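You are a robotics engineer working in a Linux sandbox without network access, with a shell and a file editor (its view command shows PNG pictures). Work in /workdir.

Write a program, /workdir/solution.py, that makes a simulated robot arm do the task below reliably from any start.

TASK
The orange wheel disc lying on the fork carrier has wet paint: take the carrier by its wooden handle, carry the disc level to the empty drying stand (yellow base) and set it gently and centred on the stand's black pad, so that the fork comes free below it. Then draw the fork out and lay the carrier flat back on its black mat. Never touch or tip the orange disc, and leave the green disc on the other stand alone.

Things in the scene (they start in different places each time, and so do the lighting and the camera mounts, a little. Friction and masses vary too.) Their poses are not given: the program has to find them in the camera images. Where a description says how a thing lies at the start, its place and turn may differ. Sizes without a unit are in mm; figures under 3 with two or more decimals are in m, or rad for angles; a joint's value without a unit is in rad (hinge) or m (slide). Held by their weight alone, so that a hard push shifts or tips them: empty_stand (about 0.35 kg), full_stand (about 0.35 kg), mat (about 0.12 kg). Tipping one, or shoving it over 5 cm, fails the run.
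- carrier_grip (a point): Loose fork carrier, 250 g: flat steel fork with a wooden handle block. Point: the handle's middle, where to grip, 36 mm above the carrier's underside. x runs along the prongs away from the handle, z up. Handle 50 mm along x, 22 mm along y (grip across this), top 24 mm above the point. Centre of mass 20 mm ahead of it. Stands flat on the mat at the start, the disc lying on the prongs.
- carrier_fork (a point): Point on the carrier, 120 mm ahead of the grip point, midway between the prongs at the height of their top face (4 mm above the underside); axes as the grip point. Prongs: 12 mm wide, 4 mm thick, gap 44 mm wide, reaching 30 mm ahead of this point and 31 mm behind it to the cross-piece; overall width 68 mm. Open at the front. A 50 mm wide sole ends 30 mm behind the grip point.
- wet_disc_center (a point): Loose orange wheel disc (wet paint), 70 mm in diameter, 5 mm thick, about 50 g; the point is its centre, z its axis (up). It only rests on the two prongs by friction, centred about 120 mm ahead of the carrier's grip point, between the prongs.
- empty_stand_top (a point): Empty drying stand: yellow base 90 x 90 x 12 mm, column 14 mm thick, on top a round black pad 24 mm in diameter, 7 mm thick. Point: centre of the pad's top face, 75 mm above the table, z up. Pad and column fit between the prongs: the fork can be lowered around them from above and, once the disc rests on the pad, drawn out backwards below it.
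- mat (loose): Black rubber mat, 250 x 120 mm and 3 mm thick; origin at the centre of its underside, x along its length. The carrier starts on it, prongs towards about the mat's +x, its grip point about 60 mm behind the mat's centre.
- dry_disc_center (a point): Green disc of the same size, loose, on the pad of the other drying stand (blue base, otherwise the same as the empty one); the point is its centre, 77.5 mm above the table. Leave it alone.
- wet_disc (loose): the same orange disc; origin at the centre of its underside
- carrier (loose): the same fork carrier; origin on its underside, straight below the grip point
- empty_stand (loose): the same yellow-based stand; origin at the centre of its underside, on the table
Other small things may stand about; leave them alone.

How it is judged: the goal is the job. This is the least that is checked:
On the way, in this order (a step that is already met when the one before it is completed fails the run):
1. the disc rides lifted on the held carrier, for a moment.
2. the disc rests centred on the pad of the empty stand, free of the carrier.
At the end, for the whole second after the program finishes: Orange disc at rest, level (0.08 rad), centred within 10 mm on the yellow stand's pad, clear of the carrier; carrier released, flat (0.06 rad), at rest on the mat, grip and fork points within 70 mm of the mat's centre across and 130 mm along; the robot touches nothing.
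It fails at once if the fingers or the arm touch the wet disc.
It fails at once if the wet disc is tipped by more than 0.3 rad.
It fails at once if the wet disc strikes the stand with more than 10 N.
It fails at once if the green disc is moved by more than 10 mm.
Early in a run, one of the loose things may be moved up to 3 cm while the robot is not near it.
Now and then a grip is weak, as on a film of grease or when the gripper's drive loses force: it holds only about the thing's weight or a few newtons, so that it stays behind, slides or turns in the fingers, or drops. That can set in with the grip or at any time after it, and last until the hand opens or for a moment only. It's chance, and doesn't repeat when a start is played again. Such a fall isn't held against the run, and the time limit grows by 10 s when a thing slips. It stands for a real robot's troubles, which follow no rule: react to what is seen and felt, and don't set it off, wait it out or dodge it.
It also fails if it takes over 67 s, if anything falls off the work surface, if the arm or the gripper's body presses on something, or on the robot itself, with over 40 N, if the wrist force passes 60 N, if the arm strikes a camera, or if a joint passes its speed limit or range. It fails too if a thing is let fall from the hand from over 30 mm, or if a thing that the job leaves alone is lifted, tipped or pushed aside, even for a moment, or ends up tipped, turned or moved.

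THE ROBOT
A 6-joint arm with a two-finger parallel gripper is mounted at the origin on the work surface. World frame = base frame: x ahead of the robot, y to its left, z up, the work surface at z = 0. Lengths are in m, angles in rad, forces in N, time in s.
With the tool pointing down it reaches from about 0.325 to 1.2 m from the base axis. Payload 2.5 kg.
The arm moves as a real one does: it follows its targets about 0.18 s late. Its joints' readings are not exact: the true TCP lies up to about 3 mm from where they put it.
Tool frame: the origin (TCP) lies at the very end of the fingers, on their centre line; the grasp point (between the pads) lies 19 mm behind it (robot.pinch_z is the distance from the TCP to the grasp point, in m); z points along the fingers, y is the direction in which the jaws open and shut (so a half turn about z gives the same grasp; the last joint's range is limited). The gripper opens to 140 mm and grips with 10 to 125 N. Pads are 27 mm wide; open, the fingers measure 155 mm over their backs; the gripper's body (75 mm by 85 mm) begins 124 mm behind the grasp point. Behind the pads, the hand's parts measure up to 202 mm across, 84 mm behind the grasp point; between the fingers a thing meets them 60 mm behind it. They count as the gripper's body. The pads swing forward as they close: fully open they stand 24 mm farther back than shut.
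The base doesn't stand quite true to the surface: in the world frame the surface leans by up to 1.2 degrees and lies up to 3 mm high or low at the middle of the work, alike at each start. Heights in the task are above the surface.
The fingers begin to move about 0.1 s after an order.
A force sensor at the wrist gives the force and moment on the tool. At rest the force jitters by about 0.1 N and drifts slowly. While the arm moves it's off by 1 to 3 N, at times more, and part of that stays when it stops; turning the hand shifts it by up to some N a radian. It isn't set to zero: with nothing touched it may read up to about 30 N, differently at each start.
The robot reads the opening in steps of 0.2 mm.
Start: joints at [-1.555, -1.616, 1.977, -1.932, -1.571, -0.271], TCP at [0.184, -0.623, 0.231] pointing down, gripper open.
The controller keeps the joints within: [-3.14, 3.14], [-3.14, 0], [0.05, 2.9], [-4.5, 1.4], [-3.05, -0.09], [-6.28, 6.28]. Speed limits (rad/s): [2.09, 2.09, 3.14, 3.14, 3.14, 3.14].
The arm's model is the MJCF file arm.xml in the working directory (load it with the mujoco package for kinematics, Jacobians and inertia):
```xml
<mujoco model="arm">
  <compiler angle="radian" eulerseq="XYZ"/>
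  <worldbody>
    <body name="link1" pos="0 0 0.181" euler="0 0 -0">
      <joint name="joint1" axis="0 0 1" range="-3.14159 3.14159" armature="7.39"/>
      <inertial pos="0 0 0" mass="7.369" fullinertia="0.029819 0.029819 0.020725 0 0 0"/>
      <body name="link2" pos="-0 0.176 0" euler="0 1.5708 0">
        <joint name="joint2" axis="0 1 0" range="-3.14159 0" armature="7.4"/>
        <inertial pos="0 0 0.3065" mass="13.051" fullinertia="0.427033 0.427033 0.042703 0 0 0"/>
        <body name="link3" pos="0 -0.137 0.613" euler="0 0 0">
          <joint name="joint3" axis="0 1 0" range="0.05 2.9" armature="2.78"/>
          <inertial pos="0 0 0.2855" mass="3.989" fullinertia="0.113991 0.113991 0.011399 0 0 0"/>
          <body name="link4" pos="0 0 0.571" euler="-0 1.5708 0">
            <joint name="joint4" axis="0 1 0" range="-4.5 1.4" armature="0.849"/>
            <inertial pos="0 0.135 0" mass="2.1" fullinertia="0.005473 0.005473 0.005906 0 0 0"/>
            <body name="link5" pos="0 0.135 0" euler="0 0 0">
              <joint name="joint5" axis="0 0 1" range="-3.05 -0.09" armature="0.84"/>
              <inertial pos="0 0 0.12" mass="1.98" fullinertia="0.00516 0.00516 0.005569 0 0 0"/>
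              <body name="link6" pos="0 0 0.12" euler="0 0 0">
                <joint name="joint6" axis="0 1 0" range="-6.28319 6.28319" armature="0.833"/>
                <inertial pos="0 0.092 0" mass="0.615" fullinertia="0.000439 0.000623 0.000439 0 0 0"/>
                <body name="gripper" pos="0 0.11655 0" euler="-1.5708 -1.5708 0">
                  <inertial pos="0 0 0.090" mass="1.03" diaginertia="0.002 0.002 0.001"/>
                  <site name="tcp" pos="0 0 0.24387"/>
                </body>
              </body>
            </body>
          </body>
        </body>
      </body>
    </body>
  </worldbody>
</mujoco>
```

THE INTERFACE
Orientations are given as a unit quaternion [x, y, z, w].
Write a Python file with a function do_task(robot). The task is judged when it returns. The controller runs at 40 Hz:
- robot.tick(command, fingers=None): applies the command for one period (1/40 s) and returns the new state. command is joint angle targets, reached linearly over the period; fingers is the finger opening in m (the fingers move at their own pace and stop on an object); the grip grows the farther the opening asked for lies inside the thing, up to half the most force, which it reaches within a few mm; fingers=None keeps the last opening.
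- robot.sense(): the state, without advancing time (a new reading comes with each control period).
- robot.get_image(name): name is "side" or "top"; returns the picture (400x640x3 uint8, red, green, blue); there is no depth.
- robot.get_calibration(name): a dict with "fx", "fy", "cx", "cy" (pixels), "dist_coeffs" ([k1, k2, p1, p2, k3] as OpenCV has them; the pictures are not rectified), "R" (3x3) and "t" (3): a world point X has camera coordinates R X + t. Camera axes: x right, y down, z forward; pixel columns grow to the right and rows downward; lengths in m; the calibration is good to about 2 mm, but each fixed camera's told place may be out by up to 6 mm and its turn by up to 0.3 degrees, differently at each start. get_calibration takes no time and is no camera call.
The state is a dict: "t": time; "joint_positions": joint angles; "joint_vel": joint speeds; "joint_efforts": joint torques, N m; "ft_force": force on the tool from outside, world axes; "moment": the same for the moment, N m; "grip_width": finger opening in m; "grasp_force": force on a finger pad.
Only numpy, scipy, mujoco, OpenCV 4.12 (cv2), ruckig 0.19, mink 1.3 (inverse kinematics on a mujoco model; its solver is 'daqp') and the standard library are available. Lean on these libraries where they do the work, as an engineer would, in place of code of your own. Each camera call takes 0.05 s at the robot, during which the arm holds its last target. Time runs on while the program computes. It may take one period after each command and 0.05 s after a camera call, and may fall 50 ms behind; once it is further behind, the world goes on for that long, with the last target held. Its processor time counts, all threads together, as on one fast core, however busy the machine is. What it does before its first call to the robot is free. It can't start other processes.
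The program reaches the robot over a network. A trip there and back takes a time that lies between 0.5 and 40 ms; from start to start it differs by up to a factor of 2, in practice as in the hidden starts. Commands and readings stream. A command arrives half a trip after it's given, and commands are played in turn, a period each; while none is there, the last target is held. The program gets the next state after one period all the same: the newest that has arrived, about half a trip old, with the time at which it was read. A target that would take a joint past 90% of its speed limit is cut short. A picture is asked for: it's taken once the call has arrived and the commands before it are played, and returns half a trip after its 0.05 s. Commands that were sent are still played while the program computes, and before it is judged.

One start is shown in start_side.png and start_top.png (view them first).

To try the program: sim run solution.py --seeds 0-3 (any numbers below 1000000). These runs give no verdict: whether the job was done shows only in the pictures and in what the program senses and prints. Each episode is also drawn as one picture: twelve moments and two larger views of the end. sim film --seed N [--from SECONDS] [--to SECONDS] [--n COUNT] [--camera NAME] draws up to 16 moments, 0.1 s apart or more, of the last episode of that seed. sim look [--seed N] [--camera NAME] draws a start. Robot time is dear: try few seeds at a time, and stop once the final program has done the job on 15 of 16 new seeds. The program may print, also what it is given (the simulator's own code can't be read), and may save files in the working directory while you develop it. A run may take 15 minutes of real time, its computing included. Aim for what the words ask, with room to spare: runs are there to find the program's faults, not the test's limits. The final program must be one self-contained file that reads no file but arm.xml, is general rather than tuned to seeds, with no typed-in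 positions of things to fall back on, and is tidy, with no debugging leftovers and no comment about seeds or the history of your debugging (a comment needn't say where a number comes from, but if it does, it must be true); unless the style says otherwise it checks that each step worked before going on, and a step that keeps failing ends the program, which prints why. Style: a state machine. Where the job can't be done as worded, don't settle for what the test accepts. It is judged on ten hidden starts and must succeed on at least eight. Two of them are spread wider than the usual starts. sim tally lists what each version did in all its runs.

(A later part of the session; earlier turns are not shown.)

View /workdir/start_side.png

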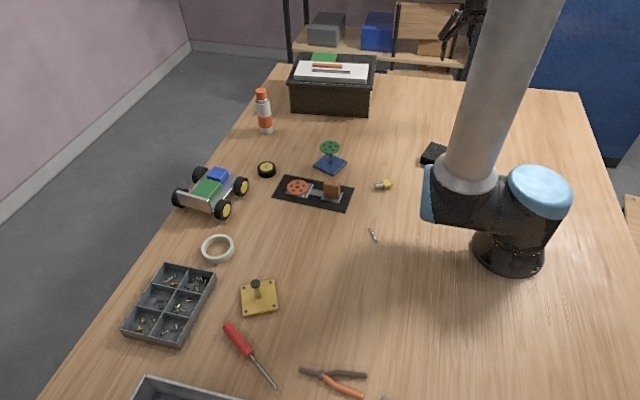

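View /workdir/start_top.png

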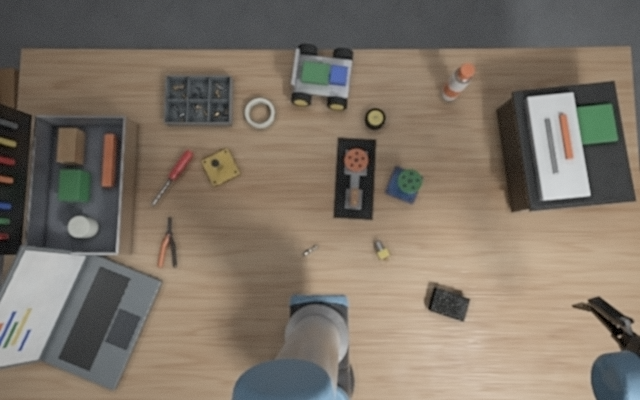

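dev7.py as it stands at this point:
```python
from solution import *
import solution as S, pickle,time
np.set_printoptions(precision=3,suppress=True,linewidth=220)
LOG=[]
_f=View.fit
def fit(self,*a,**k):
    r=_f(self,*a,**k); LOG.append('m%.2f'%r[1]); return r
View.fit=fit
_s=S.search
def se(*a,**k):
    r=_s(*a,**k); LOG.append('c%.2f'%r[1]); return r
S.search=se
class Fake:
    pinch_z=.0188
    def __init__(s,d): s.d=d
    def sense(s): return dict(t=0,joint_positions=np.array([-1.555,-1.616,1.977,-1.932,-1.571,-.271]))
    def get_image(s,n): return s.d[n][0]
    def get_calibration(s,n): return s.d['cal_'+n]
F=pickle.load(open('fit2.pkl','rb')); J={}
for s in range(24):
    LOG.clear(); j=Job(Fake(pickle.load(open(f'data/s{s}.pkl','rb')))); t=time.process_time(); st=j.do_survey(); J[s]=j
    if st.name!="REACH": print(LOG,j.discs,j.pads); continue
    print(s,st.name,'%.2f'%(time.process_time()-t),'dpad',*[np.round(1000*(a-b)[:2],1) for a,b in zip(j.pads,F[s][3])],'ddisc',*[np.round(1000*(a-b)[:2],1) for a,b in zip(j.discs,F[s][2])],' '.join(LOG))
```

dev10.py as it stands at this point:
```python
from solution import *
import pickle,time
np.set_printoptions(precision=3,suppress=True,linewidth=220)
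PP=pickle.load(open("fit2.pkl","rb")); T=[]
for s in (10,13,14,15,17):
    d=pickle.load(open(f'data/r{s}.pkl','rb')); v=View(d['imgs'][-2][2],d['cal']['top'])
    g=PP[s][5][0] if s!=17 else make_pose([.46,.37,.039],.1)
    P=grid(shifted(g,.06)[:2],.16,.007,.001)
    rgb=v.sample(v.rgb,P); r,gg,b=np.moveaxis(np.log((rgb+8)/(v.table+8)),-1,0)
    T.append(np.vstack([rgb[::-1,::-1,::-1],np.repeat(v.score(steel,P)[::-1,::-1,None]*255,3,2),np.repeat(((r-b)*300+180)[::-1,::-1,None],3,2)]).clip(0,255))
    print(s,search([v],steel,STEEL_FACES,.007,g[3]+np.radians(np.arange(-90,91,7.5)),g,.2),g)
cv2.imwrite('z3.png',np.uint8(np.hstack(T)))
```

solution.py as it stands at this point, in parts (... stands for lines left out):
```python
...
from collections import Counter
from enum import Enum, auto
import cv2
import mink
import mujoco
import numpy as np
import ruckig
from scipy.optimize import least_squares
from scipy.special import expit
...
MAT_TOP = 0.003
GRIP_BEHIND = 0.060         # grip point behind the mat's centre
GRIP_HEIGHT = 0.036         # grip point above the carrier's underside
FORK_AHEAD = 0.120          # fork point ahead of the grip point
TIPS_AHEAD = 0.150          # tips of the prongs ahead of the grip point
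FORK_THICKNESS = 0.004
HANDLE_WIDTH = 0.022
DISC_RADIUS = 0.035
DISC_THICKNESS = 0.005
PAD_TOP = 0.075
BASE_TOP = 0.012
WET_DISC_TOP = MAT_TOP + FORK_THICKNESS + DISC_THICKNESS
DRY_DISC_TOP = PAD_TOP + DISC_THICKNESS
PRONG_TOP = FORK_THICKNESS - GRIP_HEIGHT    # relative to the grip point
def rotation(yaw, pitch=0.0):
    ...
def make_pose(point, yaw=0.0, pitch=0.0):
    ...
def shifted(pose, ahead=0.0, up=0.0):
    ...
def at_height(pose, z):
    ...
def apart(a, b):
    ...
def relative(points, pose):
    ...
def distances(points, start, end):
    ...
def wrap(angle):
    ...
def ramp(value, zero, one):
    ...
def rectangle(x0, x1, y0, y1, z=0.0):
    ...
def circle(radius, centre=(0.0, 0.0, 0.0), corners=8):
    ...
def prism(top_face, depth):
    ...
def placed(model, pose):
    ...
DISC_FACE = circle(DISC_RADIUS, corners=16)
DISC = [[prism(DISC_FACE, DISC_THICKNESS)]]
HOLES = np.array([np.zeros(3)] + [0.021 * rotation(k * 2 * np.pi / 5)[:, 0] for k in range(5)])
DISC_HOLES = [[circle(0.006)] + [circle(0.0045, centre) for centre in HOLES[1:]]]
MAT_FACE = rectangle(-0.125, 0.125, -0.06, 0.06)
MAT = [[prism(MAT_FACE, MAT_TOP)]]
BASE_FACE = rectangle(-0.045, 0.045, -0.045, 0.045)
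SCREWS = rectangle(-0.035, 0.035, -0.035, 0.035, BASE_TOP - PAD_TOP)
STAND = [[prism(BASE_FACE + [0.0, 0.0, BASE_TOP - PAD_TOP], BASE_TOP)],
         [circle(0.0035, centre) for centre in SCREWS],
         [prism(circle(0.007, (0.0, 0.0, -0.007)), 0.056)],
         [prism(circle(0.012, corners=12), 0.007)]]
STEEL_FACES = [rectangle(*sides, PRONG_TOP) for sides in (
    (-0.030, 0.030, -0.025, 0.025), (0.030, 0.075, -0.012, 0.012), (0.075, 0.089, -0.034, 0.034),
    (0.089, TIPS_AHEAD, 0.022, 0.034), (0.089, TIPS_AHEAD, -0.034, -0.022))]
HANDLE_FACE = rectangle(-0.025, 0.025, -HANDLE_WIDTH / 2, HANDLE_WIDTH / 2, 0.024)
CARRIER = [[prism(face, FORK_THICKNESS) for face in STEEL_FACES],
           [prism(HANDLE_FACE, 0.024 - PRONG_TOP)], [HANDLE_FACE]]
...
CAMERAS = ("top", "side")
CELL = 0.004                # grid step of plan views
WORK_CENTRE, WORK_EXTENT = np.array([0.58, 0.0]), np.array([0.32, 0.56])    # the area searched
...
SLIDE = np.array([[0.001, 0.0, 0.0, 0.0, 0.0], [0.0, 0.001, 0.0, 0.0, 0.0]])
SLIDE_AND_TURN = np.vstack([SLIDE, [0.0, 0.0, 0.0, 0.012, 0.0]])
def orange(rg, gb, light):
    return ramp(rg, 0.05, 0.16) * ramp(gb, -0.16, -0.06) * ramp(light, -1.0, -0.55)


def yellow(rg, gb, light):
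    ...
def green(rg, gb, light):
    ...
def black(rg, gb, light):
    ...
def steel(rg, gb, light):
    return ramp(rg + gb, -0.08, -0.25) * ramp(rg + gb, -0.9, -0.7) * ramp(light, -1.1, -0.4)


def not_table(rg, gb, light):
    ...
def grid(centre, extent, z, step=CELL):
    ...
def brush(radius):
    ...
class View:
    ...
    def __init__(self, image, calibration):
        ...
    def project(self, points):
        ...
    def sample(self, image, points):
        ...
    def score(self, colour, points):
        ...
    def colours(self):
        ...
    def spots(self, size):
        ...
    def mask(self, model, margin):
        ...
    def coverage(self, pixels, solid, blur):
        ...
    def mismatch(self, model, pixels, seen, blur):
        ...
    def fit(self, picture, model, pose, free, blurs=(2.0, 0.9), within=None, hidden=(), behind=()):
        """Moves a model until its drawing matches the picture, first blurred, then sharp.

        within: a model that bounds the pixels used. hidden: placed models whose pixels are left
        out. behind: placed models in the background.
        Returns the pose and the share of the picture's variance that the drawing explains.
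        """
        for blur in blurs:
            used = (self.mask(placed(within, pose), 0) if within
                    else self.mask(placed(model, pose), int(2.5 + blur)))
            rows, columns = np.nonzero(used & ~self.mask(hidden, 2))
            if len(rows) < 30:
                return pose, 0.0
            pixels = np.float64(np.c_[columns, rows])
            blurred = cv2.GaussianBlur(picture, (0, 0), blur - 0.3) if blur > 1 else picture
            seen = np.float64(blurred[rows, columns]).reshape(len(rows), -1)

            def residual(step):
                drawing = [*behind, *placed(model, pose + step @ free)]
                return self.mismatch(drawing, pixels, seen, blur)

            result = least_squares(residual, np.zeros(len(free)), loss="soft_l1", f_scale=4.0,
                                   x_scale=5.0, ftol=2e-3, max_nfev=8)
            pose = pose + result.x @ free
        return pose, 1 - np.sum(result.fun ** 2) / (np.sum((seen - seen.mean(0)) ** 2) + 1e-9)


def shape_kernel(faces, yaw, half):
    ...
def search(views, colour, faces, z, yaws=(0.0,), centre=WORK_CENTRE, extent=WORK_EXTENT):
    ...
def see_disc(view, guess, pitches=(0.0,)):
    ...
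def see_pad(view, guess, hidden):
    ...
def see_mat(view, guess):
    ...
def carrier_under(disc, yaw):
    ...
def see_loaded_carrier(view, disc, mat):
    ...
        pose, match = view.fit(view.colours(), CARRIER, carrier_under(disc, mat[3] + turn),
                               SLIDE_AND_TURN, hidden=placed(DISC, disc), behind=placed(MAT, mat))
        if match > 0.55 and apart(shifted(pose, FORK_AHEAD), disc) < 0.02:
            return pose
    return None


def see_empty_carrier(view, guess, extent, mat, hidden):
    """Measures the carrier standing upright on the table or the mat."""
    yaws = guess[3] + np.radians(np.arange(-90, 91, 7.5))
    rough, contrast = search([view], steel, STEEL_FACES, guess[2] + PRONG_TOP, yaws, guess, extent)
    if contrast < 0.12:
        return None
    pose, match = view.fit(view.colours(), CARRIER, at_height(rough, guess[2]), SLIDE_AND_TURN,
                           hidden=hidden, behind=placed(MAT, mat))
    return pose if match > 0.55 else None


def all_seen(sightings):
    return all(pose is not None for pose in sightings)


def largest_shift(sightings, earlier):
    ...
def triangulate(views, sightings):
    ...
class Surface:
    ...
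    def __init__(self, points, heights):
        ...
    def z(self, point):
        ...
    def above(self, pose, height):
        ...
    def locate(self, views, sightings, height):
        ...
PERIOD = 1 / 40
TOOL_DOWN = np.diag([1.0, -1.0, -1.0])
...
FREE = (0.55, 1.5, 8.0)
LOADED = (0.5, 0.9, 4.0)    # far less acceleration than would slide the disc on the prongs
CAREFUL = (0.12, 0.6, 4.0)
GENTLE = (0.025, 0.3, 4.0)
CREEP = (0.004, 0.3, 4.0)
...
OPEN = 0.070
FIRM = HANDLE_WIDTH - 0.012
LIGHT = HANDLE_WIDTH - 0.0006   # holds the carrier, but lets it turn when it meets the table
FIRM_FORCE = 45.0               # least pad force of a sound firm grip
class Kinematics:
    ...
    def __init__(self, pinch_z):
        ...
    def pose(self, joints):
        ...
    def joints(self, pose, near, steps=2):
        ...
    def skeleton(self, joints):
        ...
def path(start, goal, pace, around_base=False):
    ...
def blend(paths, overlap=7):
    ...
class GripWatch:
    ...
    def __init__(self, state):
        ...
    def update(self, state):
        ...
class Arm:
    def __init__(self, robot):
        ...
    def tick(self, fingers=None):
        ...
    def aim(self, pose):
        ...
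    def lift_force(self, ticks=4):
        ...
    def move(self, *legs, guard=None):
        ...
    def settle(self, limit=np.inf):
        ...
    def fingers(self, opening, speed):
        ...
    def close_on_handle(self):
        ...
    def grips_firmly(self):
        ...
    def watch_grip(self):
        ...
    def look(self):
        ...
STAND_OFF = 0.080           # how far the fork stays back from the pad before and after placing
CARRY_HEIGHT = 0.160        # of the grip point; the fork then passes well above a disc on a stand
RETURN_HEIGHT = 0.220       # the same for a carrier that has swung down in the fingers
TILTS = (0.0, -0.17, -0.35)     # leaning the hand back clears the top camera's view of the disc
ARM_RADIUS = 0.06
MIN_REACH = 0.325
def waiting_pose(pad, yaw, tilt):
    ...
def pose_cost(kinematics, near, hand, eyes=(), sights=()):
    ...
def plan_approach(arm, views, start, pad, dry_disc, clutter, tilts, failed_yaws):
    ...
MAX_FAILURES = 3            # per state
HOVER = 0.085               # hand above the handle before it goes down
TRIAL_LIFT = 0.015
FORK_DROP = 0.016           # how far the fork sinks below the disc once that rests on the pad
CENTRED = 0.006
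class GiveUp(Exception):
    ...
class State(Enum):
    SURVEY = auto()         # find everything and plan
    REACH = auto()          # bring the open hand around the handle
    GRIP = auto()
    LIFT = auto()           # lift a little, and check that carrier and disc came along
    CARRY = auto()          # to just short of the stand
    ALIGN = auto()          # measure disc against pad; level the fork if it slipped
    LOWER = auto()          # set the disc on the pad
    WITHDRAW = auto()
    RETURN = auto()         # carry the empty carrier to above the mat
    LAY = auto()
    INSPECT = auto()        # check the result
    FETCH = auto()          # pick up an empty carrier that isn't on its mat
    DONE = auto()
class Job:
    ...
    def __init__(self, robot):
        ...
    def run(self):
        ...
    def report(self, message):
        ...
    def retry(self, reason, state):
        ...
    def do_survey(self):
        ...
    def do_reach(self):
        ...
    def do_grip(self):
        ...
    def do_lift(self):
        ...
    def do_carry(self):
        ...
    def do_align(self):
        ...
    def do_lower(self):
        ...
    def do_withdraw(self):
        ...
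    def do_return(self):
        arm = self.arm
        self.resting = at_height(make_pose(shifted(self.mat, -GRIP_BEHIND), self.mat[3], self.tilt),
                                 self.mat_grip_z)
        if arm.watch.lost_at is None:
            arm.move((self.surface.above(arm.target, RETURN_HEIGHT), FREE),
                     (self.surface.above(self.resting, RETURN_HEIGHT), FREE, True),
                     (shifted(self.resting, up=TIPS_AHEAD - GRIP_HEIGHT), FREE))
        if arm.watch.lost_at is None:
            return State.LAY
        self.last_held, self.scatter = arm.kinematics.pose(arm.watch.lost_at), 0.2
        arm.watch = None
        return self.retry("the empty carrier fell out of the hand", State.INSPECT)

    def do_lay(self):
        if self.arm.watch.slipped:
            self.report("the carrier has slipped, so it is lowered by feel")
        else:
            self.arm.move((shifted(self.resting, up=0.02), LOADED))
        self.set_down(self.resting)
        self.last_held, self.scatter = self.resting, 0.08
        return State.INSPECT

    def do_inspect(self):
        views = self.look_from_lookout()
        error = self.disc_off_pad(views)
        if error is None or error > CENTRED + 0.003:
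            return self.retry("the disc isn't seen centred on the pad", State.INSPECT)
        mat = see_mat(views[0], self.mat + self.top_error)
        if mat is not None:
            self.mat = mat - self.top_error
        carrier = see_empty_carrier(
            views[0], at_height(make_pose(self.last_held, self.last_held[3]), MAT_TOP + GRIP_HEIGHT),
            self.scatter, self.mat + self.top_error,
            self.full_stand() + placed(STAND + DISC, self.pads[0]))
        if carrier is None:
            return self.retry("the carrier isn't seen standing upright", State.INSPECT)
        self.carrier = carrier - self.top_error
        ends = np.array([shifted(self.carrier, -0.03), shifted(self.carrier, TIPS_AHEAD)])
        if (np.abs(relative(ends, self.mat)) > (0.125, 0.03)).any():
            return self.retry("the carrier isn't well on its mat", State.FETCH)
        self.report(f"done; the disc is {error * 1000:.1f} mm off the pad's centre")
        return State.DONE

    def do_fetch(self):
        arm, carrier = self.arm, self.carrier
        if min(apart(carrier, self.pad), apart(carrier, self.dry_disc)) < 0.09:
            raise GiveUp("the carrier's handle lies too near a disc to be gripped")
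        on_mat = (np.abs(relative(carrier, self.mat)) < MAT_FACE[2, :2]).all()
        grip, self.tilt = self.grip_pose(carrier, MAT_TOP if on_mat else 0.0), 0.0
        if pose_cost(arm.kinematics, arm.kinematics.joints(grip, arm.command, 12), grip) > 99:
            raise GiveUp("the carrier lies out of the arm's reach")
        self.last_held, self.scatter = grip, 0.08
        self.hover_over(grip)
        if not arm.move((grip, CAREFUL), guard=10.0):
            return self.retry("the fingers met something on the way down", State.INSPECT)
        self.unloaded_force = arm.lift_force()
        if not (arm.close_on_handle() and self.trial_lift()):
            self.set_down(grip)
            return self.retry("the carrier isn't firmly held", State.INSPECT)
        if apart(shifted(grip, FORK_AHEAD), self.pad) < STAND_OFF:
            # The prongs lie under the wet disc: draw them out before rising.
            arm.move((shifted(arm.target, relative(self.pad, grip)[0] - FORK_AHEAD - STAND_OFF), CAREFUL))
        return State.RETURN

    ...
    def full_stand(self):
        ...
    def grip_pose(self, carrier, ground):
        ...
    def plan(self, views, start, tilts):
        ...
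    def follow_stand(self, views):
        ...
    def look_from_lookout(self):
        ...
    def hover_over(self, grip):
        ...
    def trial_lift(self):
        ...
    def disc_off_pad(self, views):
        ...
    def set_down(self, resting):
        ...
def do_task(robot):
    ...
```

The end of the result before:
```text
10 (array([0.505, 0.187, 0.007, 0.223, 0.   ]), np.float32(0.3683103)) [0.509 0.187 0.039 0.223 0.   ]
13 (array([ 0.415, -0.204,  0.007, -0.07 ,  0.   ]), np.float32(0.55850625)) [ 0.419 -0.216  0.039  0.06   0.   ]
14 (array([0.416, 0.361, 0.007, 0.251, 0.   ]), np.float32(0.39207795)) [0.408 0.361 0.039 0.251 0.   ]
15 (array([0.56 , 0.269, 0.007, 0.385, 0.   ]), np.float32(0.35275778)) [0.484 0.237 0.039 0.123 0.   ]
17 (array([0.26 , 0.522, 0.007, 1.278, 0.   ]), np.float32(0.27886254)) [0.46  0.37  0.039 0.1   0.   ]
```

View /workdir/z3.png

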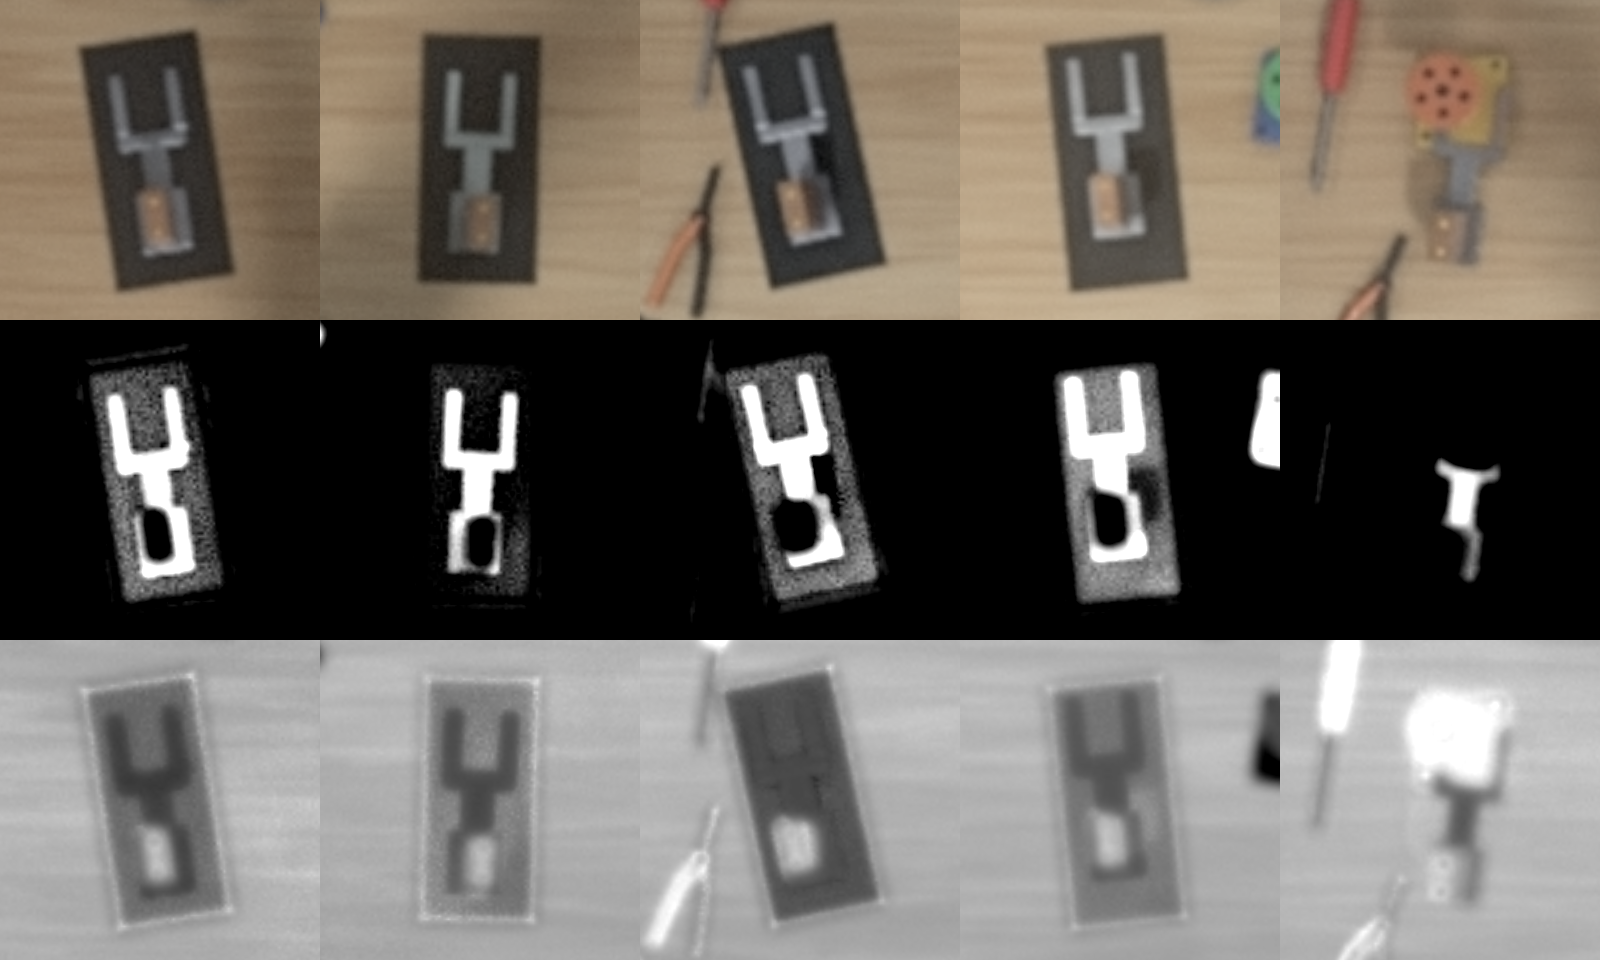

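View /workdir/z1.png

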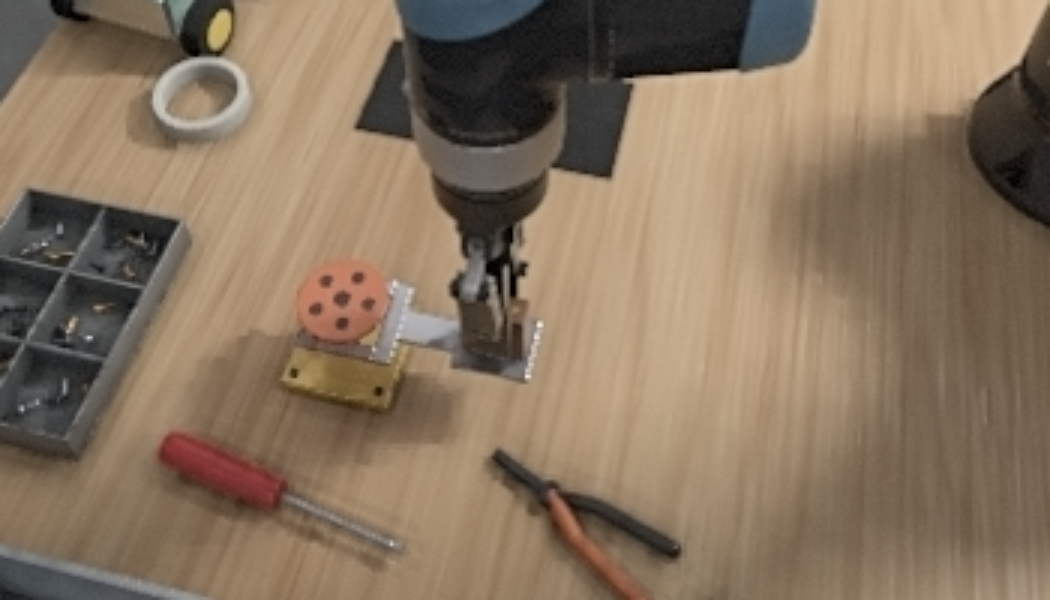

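```bash
cd /workdir; python - <<'E'
s=open('solution.py').read()
def rep(a,b):
    global s
    assert s.count(a)==1,(a,s.count(a)); s=s.replace(a,b)
rep("ramp(rg, 0.05, 0.16) * ramp(gb, -0.16, -0.06) * ramp(light, -1.0, -0.55)","ramp(rg, 0.05, 0.16) * ramp(gb, -0.3, -0.18) * ramp(light, -1.0, -0.55)")
rep("ramp(rg + gb, -0.08, -0.25) * ramp(rg + gb, -0.9, -0.7) * ramp(light, -1.1, -0.4)","ramp(rg + gb, -0.05, -0.25) * ramp(rg + gb, -0.9, -0.7) * ramp(light, -1.6, 0.0) ** 2")
rep('''        return pose, 1 - np.sum(result.fun ** 2) / (np.sum((seen - seen.mean(0)) ** 2) + 1e-9)''',
'''        without = self.mismatch(behind, pixels, seen, blur)
        return pose, 1 - np.sum(result.fun ** 2) / (np.sum(without ** 2) + 1e-9)''')
rep("Returns the pose and the share of the picture's variance that the drawing explains.","Returns the pose, and the share of the background's mismatch that the model removes.")
rep('''def see_empty_carrier(view, guess, extent, mat, hidden):
    """Measures the carrier standing upright on the table or the mat."""
    yaws = guess[3] + np.radians(np.arange(-90, 91, 7.5))
    rough, contrast = search([view], steel, STEEL_FACES, guess[2] + PRONG_TOP, yaws, guess, extent)
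    if contrast < 0.12:
        return None
    pose, match = view.fit(view.colours(), CARRIER, at_height(rough, guess[2]), SLIDE_AND_TURN,
                           hidden=hidden, behind=placed(MAT, mat))
    return pose if match > 0.55 else None
''','''def see_empty_carrier(view, guess, hidden, behind):
    """Measures the carrier standing upright, looking ever farther from the guess."""
    for extent, turn in ((0.03, 0.3), (0.08, 0.8), (0.2, 1.6)):
        rough, _ = search([view], steel, STEEL_FACES[1:], guess[2] + PRONG_TOP,
                          guess[3] + np.arange(-turn, turn + 0.05, 0.1), guess, extent)
        pose, match = view.fit(view.colours(), CARRIER, at_height(rough, guess[2]), SLIDE_AND_TURN,
                               blurs=(3.0, 1.8, 0.9), hidden=hidden, behind=behind)
        if match > 0.55:
            return pose
    return None
''')
rep('''        carrier = see_empty_carrier(
            views[0], at_height(make_pose(self.last_held, self.last_held[3]), MAT_TOP + GRIP_HEIGHT),
            self.scatter, self.mat + self.top_error,
            self.full_stand() + placed(STAND + DISC, self.pads[0]))
''','''        guess = at_height(make_pose(self.last_held, self.last_held[3]), MAT_TOP + GRIP_HEIGHT)
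        carrier = see_empty_carrier(
            views[0], guess, hidden=self.full_stand() + placed(DISC, self.pads[0]),
            behind=placed(MAT, self.mat + self.top_error) + placed(STAND[:1], self.pads[0]))
''')
rep("self.last_held, self.scatter = arm.kinematics.pose(arm.watch.lost_at), 0.2","self.last_held = arm.kinematics.pose(arm.watch.lost_at)")
rep("self.last_held, self.scatter = self.resting, 0.08","self.last_held = self.resting")
rep("self.last_held, self.scatter = grip, 0.08","self.last_held = grip")
open('solution.py','w').write(s)
E
cat > dev11.py <<'E'
from solution import *
import solution as S,pickle,time
np.set_printoptions(precision=3,suppress=True,linewidth=220)
LOG=[]
_f=View.fit
def fit(self,*a,**k):
    r=_f(self,*a,**k); LOG.append('m%.2f'%r[1]); return r
View.fit=fit
PP=pickle.load(open("fit2.pkl","rb")); K=Kinematics(.0188)
for s in (10,11,12,13,14,15,16,17):
    d=pickle.load(open(f'data/r{s}.pkl','rb')); v=View(d['imgs'][-2][2],d['cal']['top'])
    g=PP[s][5][0]
    if s>15:
        l=[l for l in d['log'] if l[2]['grip_width']<.016][0]; g=at_height(K.pose(l[2]['joint_positions']),.039); g[4]=0
    dry=search([v,View(d['imgs'][1][2],d['cal']['side'])],green,[DISC_FACE],.08)[0]
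    b=search([v],yellow,[BASE_FACE],.006,np.radians(np.arange(0,90,10)),PP[s][3][0],.05)[0]; pad=see_disc(v,at_height(b,.08)); pad[3]=b[3]
    mat=see_mat(v,PP[s][4][0])
    for off in ([0,0,0,0,0],[.02,.02,0,.2,0],[-.07,.06,0,-.6,0],[.1,-.15,0,1.,0]):
        LOG.clear(); t=time.process_time()
        c=see_empty_carrier(v,g+off,placed(STAND+DISC,dry)+placed(DISC,pad),placed(MAT,mat)+placed(STAND[:1],pad)); print(s,None if c is None else c-g,LOG,'%.1f'%(time.process_time()-t))
d=pickle.load(open('data/r17.pkl','rb')); v=View(d['imgs'][11][2],d['cal']['side']); print(search([v],orange,[DISC_FACE],.08,centre=np.array([.59,.36]),extent=.055),see_disc(v,make_pose([.59,.36,.08])),LOG[-1])
E
OMP_NUM_THREADS=1 python dev11.py;  OMP_NUM_THREADS=1 python dev7.py | sed 's/dpad.*ddisc//'
```

```text
10 [-0.005  0.008  0.    -0.074  0.   ] ['m0.89'] 0.2
10 [-0.005  0.008  0.    -0.074  0.   ] ['m0.89'] 0.2
10 [-0.005  0.008  0.    -0.074  0.   ] ['m0.00', 'm0.89'] 0.5
10 [-0.005  0.008  0.    -0.074  0.   ] ['m0.12', 'm-0.11', 'm0.89'] 1.1
11 [-0.001  0.003  0.     0.049  0.   ] ['m0.86'] 0.2
11 [-0.001  0.003  0.     0.049  0.   ] ['m0.86'] 0.2
11 [-0.001  0.003  0.     0.049  0.   ] ['m0.02', 'm0.86'] 0.5
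11 [-0.001  0.003  0.     0.049  0.   ] ['m-0.57', 'm-0.35', 'm0.86'] 1.4
12 [0.001 0.002 0.    0.055 0.   ] ['m0.89'] 0.2
12 [0.001 0.002 0.    0.055 0.   ] ['m0.89'] 0.2
12 [0.001 0.002 0.    0.055 0.   ] ['m-0.18', 'm0.89'] 0.7
12 [0.001 0.002 0.    0.055 0.   ] ['m-0.14', 'm-0.23', 'm0.89'] 1.3
13 [-0.003  0.008  0.    -0.108  0.   ] ['m0.89'] 0.2
13 [-0.003  0.008  0.    -0.108  0.   ] ['m0.89'] 0.2
13 [-0.003  0.008  0.    -0.108  0.   ] ['m0.89'] 0.3
13 [-0.003  0.008  0.    -0.108  0.   ] ['m-0.63', 'm-0.18', 'm0.89'] 1.5
14 [ 0.008  0.004  0.    -0.024  0.   ] ['m0.82'] 0.2
14 [ 0.008  0.004  0.    -0.024  0.   ] ['m0.82'] 0.2
14 [ 0.008  0.004  0.    -0.024  0.   ] ['m-0.09', 'm0.82'] 0.7
14 [ 0.008  0.004  0.    -0.024  0.   ] ['m-1.63', 'm-0.19', 'm0.82'] 1.2
15 [ 0.012  0.011  0.    -0.02   0.   ] ['m0.86'] 0.2
15 [ 0.012  0.011  0.    -0.02   0.   ] ['m0.86'] 0.2
15 [ 0.012  0.011  0.    -0.02   0.   ] ['m-0.47', 'm0.86'] 0.6
15 [ 0.012  0.011  0.    -0.02   0.   ] ['m0.13', 'm-0.07', 'm0.86'] 1.0
16 None ['m0.19', 'm0.15', 'm0.08'] 1.1
16 None ['m0.19', 'm0.19', 'm0.09'] 1.3
16 None ['m0.17', 'm0.16', 'm0.20'] 1.6
16 None ['m-1.32', 'm-0.13', 'm0.13'] 1.2
17 None ['m0.51', 'm0.51', 'm0.51'] 0.9
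17 None ['m0.51', 'm0.51', 'm0.51'] 0.9
17 None ['m0.24', 'm0.51', 'm0.51'] 1.2
17 None ['m0.23', 'm0.19', 'm0.51'] 1.4
(array([0.579, 0.349, 0.08 , 0.   , 0.   ]), np.float32(0.20123555)) [0.586 0.34  0.08  0.    0.   ] m0.91
0 REACH 1.20  [-0.  -0.1] [-0.   0.1] c0.61 c0.63 c0.78 c0.57 c0.60 m0.97 c0.75 m0.93 c0.65 m0.87 c0.75 m0.94 c0.78 m0.93 m0.79 m0.64 m0.74
1 REACH 1.13  [-0.   0.1] [-0.1  0.3] c0.76 c0.69 c0.80 c0.63 c0.62 m0.94 c0.90 m0.95 c0.73 m0.86 c0.85 m0.93 c0.78 m0.88 m0.92 m0.60 m0.51
2 REACH 1.15  [0.1 0. ] [0.1 0.2] c0.68 c0.67 c0.76 c0.60 c0.62 m0.94 c0.81 m0.95 c0.70 m0.89 c0.78 m0.86 c0.74 m0.94 m0.91 m0.61 m0.76
3 REACH 1.07  [-0.1  0. ] [-0.1 -0.1] c0.83 c0.57 c0.85 c0.56 c0.64 m0.97 c0.86 m0.96 c0.83 m0.90 c0.62 m0.90 c0.66 m0.91 m0.89 m0.61 m0.55
4 REACH 1.07  [-0.   0.2] [0.1 0.2] c0.80 c0.59 c0.85 c0.60 c0.59 m0.85 c0.88 m0.95 c0.82 m0.93 c0.73 m0.93 c0.73 m0.93 m0.89 m0.56 m0.63
5 REACH 1.00  [-0.1  0.1] [-0.   0.1] c0.83 c0.70 c0.82 c0.61 c0.64 m0.96 c0.83 m0.97 c0.84 m0.95 c0.80 m0.92 c0.69 m0.93 m0.80 m0.64 m0.70
6 REACH 1.01  [-0.  0.] [-0.1  0. ] c0.70 c0.69 c0.84 c0.56 c0.54 m0.94 c0.75 m0.96 c0.69 m0.86 c0.83 m0.95 c0.75 m0.94 m0.80 m0.68 m0.58
7 REACH 1.04  [ 0.  -0.1] [-0.1  0.1] c0.69 c0.70 c0.85 c0.60 c0.58 m0.96 c0.76 m0.94 c0.64 m0.90 c0.79 m0.94 c0.75 m0.93 m0.83 m0.57 m0.61
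8 REACH 1.03  [0. 0.] [-0.1  0. ] c0.72 c0.62 c0.84 c0.62 c0.60 m0.97 c0.79 m0.93 c0.68 m0.90 c0.82 m0.84 c0.61 m0.94 m0.87 m0.65 m0.65
9 REACH 1.00  [-0.1 -0. ] [ 0.1 -0. ] c0.72 c0.56 c0.65 c0.50 c0.59 m0.97 c0.82 m0.95 c0.72 m0.95 c0.75 m0.93 c0.64 m0.92 m0.80 m0.71 m0.61
10 REACH 0.88  [-0.   0.1] [0.  0.1] c0.77 c0.57 c0.67 c0.53 c0.62 m0.95 c0.85 m0.95 c0.78 m0.94 c0.68 m0.89 c0.67 m0.95 m0.85 m0.59 m0.81
11 REACH 0.90  [0.1 0.2] [0.1 0.1] c0.68 c0.57 c0.74 c0.57 c0.73 m0.89 c0.85 m0.96 c0.76 m0.92 c0.68 m0.91 c0.61 m0.94 m0.88 m0.57 m0.54
12 REACH 1.08  [-0. -0.] [-0.  0.] c0.79 c0.53 c0.88 c0.59 c0.60 m0.96 c0.84 m0.95 c0.79 m0.93 c0.71 m0.94 c0.53 m0.92 m0.85 m0.61 m0.64
13 REACH 1.05  [0.  0.1] [0.2 0.2] c0.70 c0.69 c0.82 c0.68 c0.70 m0.92 c0.78 m0.95 c0.75 m0.87 c0.79 m0.84 c0.72 m0.90 m0.89 m0.76 m0.54
14 REACH 0.89  [ 0.2 -0. ] [ 0.1 -0.1] c0.72 c0.59 c0.88 c0.53 c0.59 m0.94 c0.85 m0.92 c0.81 m0.88 c0.74 m0.95 c0.59 m0.94 m0.79 m0.67 m0.61
15 REACH 1.06  [-0.1  0. ] [0. 0.] c0.79 c0.58 c0.85 c0.51 c0.52 m0.97 c0.81 m0.95 c0.83 m0.94 c0.75 m0.94 c0.51 m0.93 m0.84 m0.66 m0.62
16 REACH 1.23  [-0.  0.] [0. 0.] c0.75 c0.70 c0.81 c0.51 c0.63 m0.97 c0.86 m0.94 c0.77 m0.91 c0.74 m0.86 c0.68 m0.87 m0.94 m0.63 m0.53
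17 REACH 1.13  [ 0.  -0.2] [ 0.1 -0.1] c0.69 c0.69 c0.71 c0.56 c0.65 m0.92 c0.80 m0.97 c0.86 m0.95 c0.72 m0.94 c0.69 m0.85 m0.79 m0.67 m0.63
18 REACH 1.00  [-0.  0.] [-0. -0.] c0.84 c0.52 c0.76 c0.60 c0.61 m0.95 c0.80 m0.96 c0.87 m0.93 c0.62 m0.94 c0.48 m0.93 m0.70 m0.75 m0.65
19 REACH 0.90  [-0.1  0. ] [-0.1 -0. ] c0.76 c0.73 c0.85 c0.50 c0.60 m0.96 c0.84 m0.95 c0.81 m0.93 c0.77 m0.91 c0.68 m0.93 m0.93 m0.66 m0.49
20 REACH 0.92  [-0.1 -0. ] [-0.1  0.3] c0.67 c0.70 c0.85 c0.48 c0.40 m0.95 c0.70 m0.96 c0.70 m0.82 c0.76 m0.92 c0.75 m0.93 m0.89 m0.68 m0.53
21 REACH 0.92  [-0.1  0.1] [-0.1  0.1] c0.64 c0.71 c0.75 c0.54 c0.57 m0.97 c0.77 m0.96 c0.77 m0.89 c0.80 m0.93 c0.73 m0.95 m0.87 m0.74 m0.56
22 REACH 0.90  [-0.  -0.1] [-0.1 -0.1] c0.74 c0.73 c0.86 c0.53 c0.58 m0.93 c0.84 m0.97 c0.67 m0.88 c0.78 m0.96 c0.74 m0.93 m0.85 m0.67 m0.58
23 REACH 1.02  [-0.1 -0. ] [-0.1  0. ] c0.80 c0.55 c0.76 c0.56 c0.58 m0.95 c0.86 m0.97 c0.84 m0.91 c0.64 m0.93 c0.60 m0.87 m0.88 m0.65 m0.66
```

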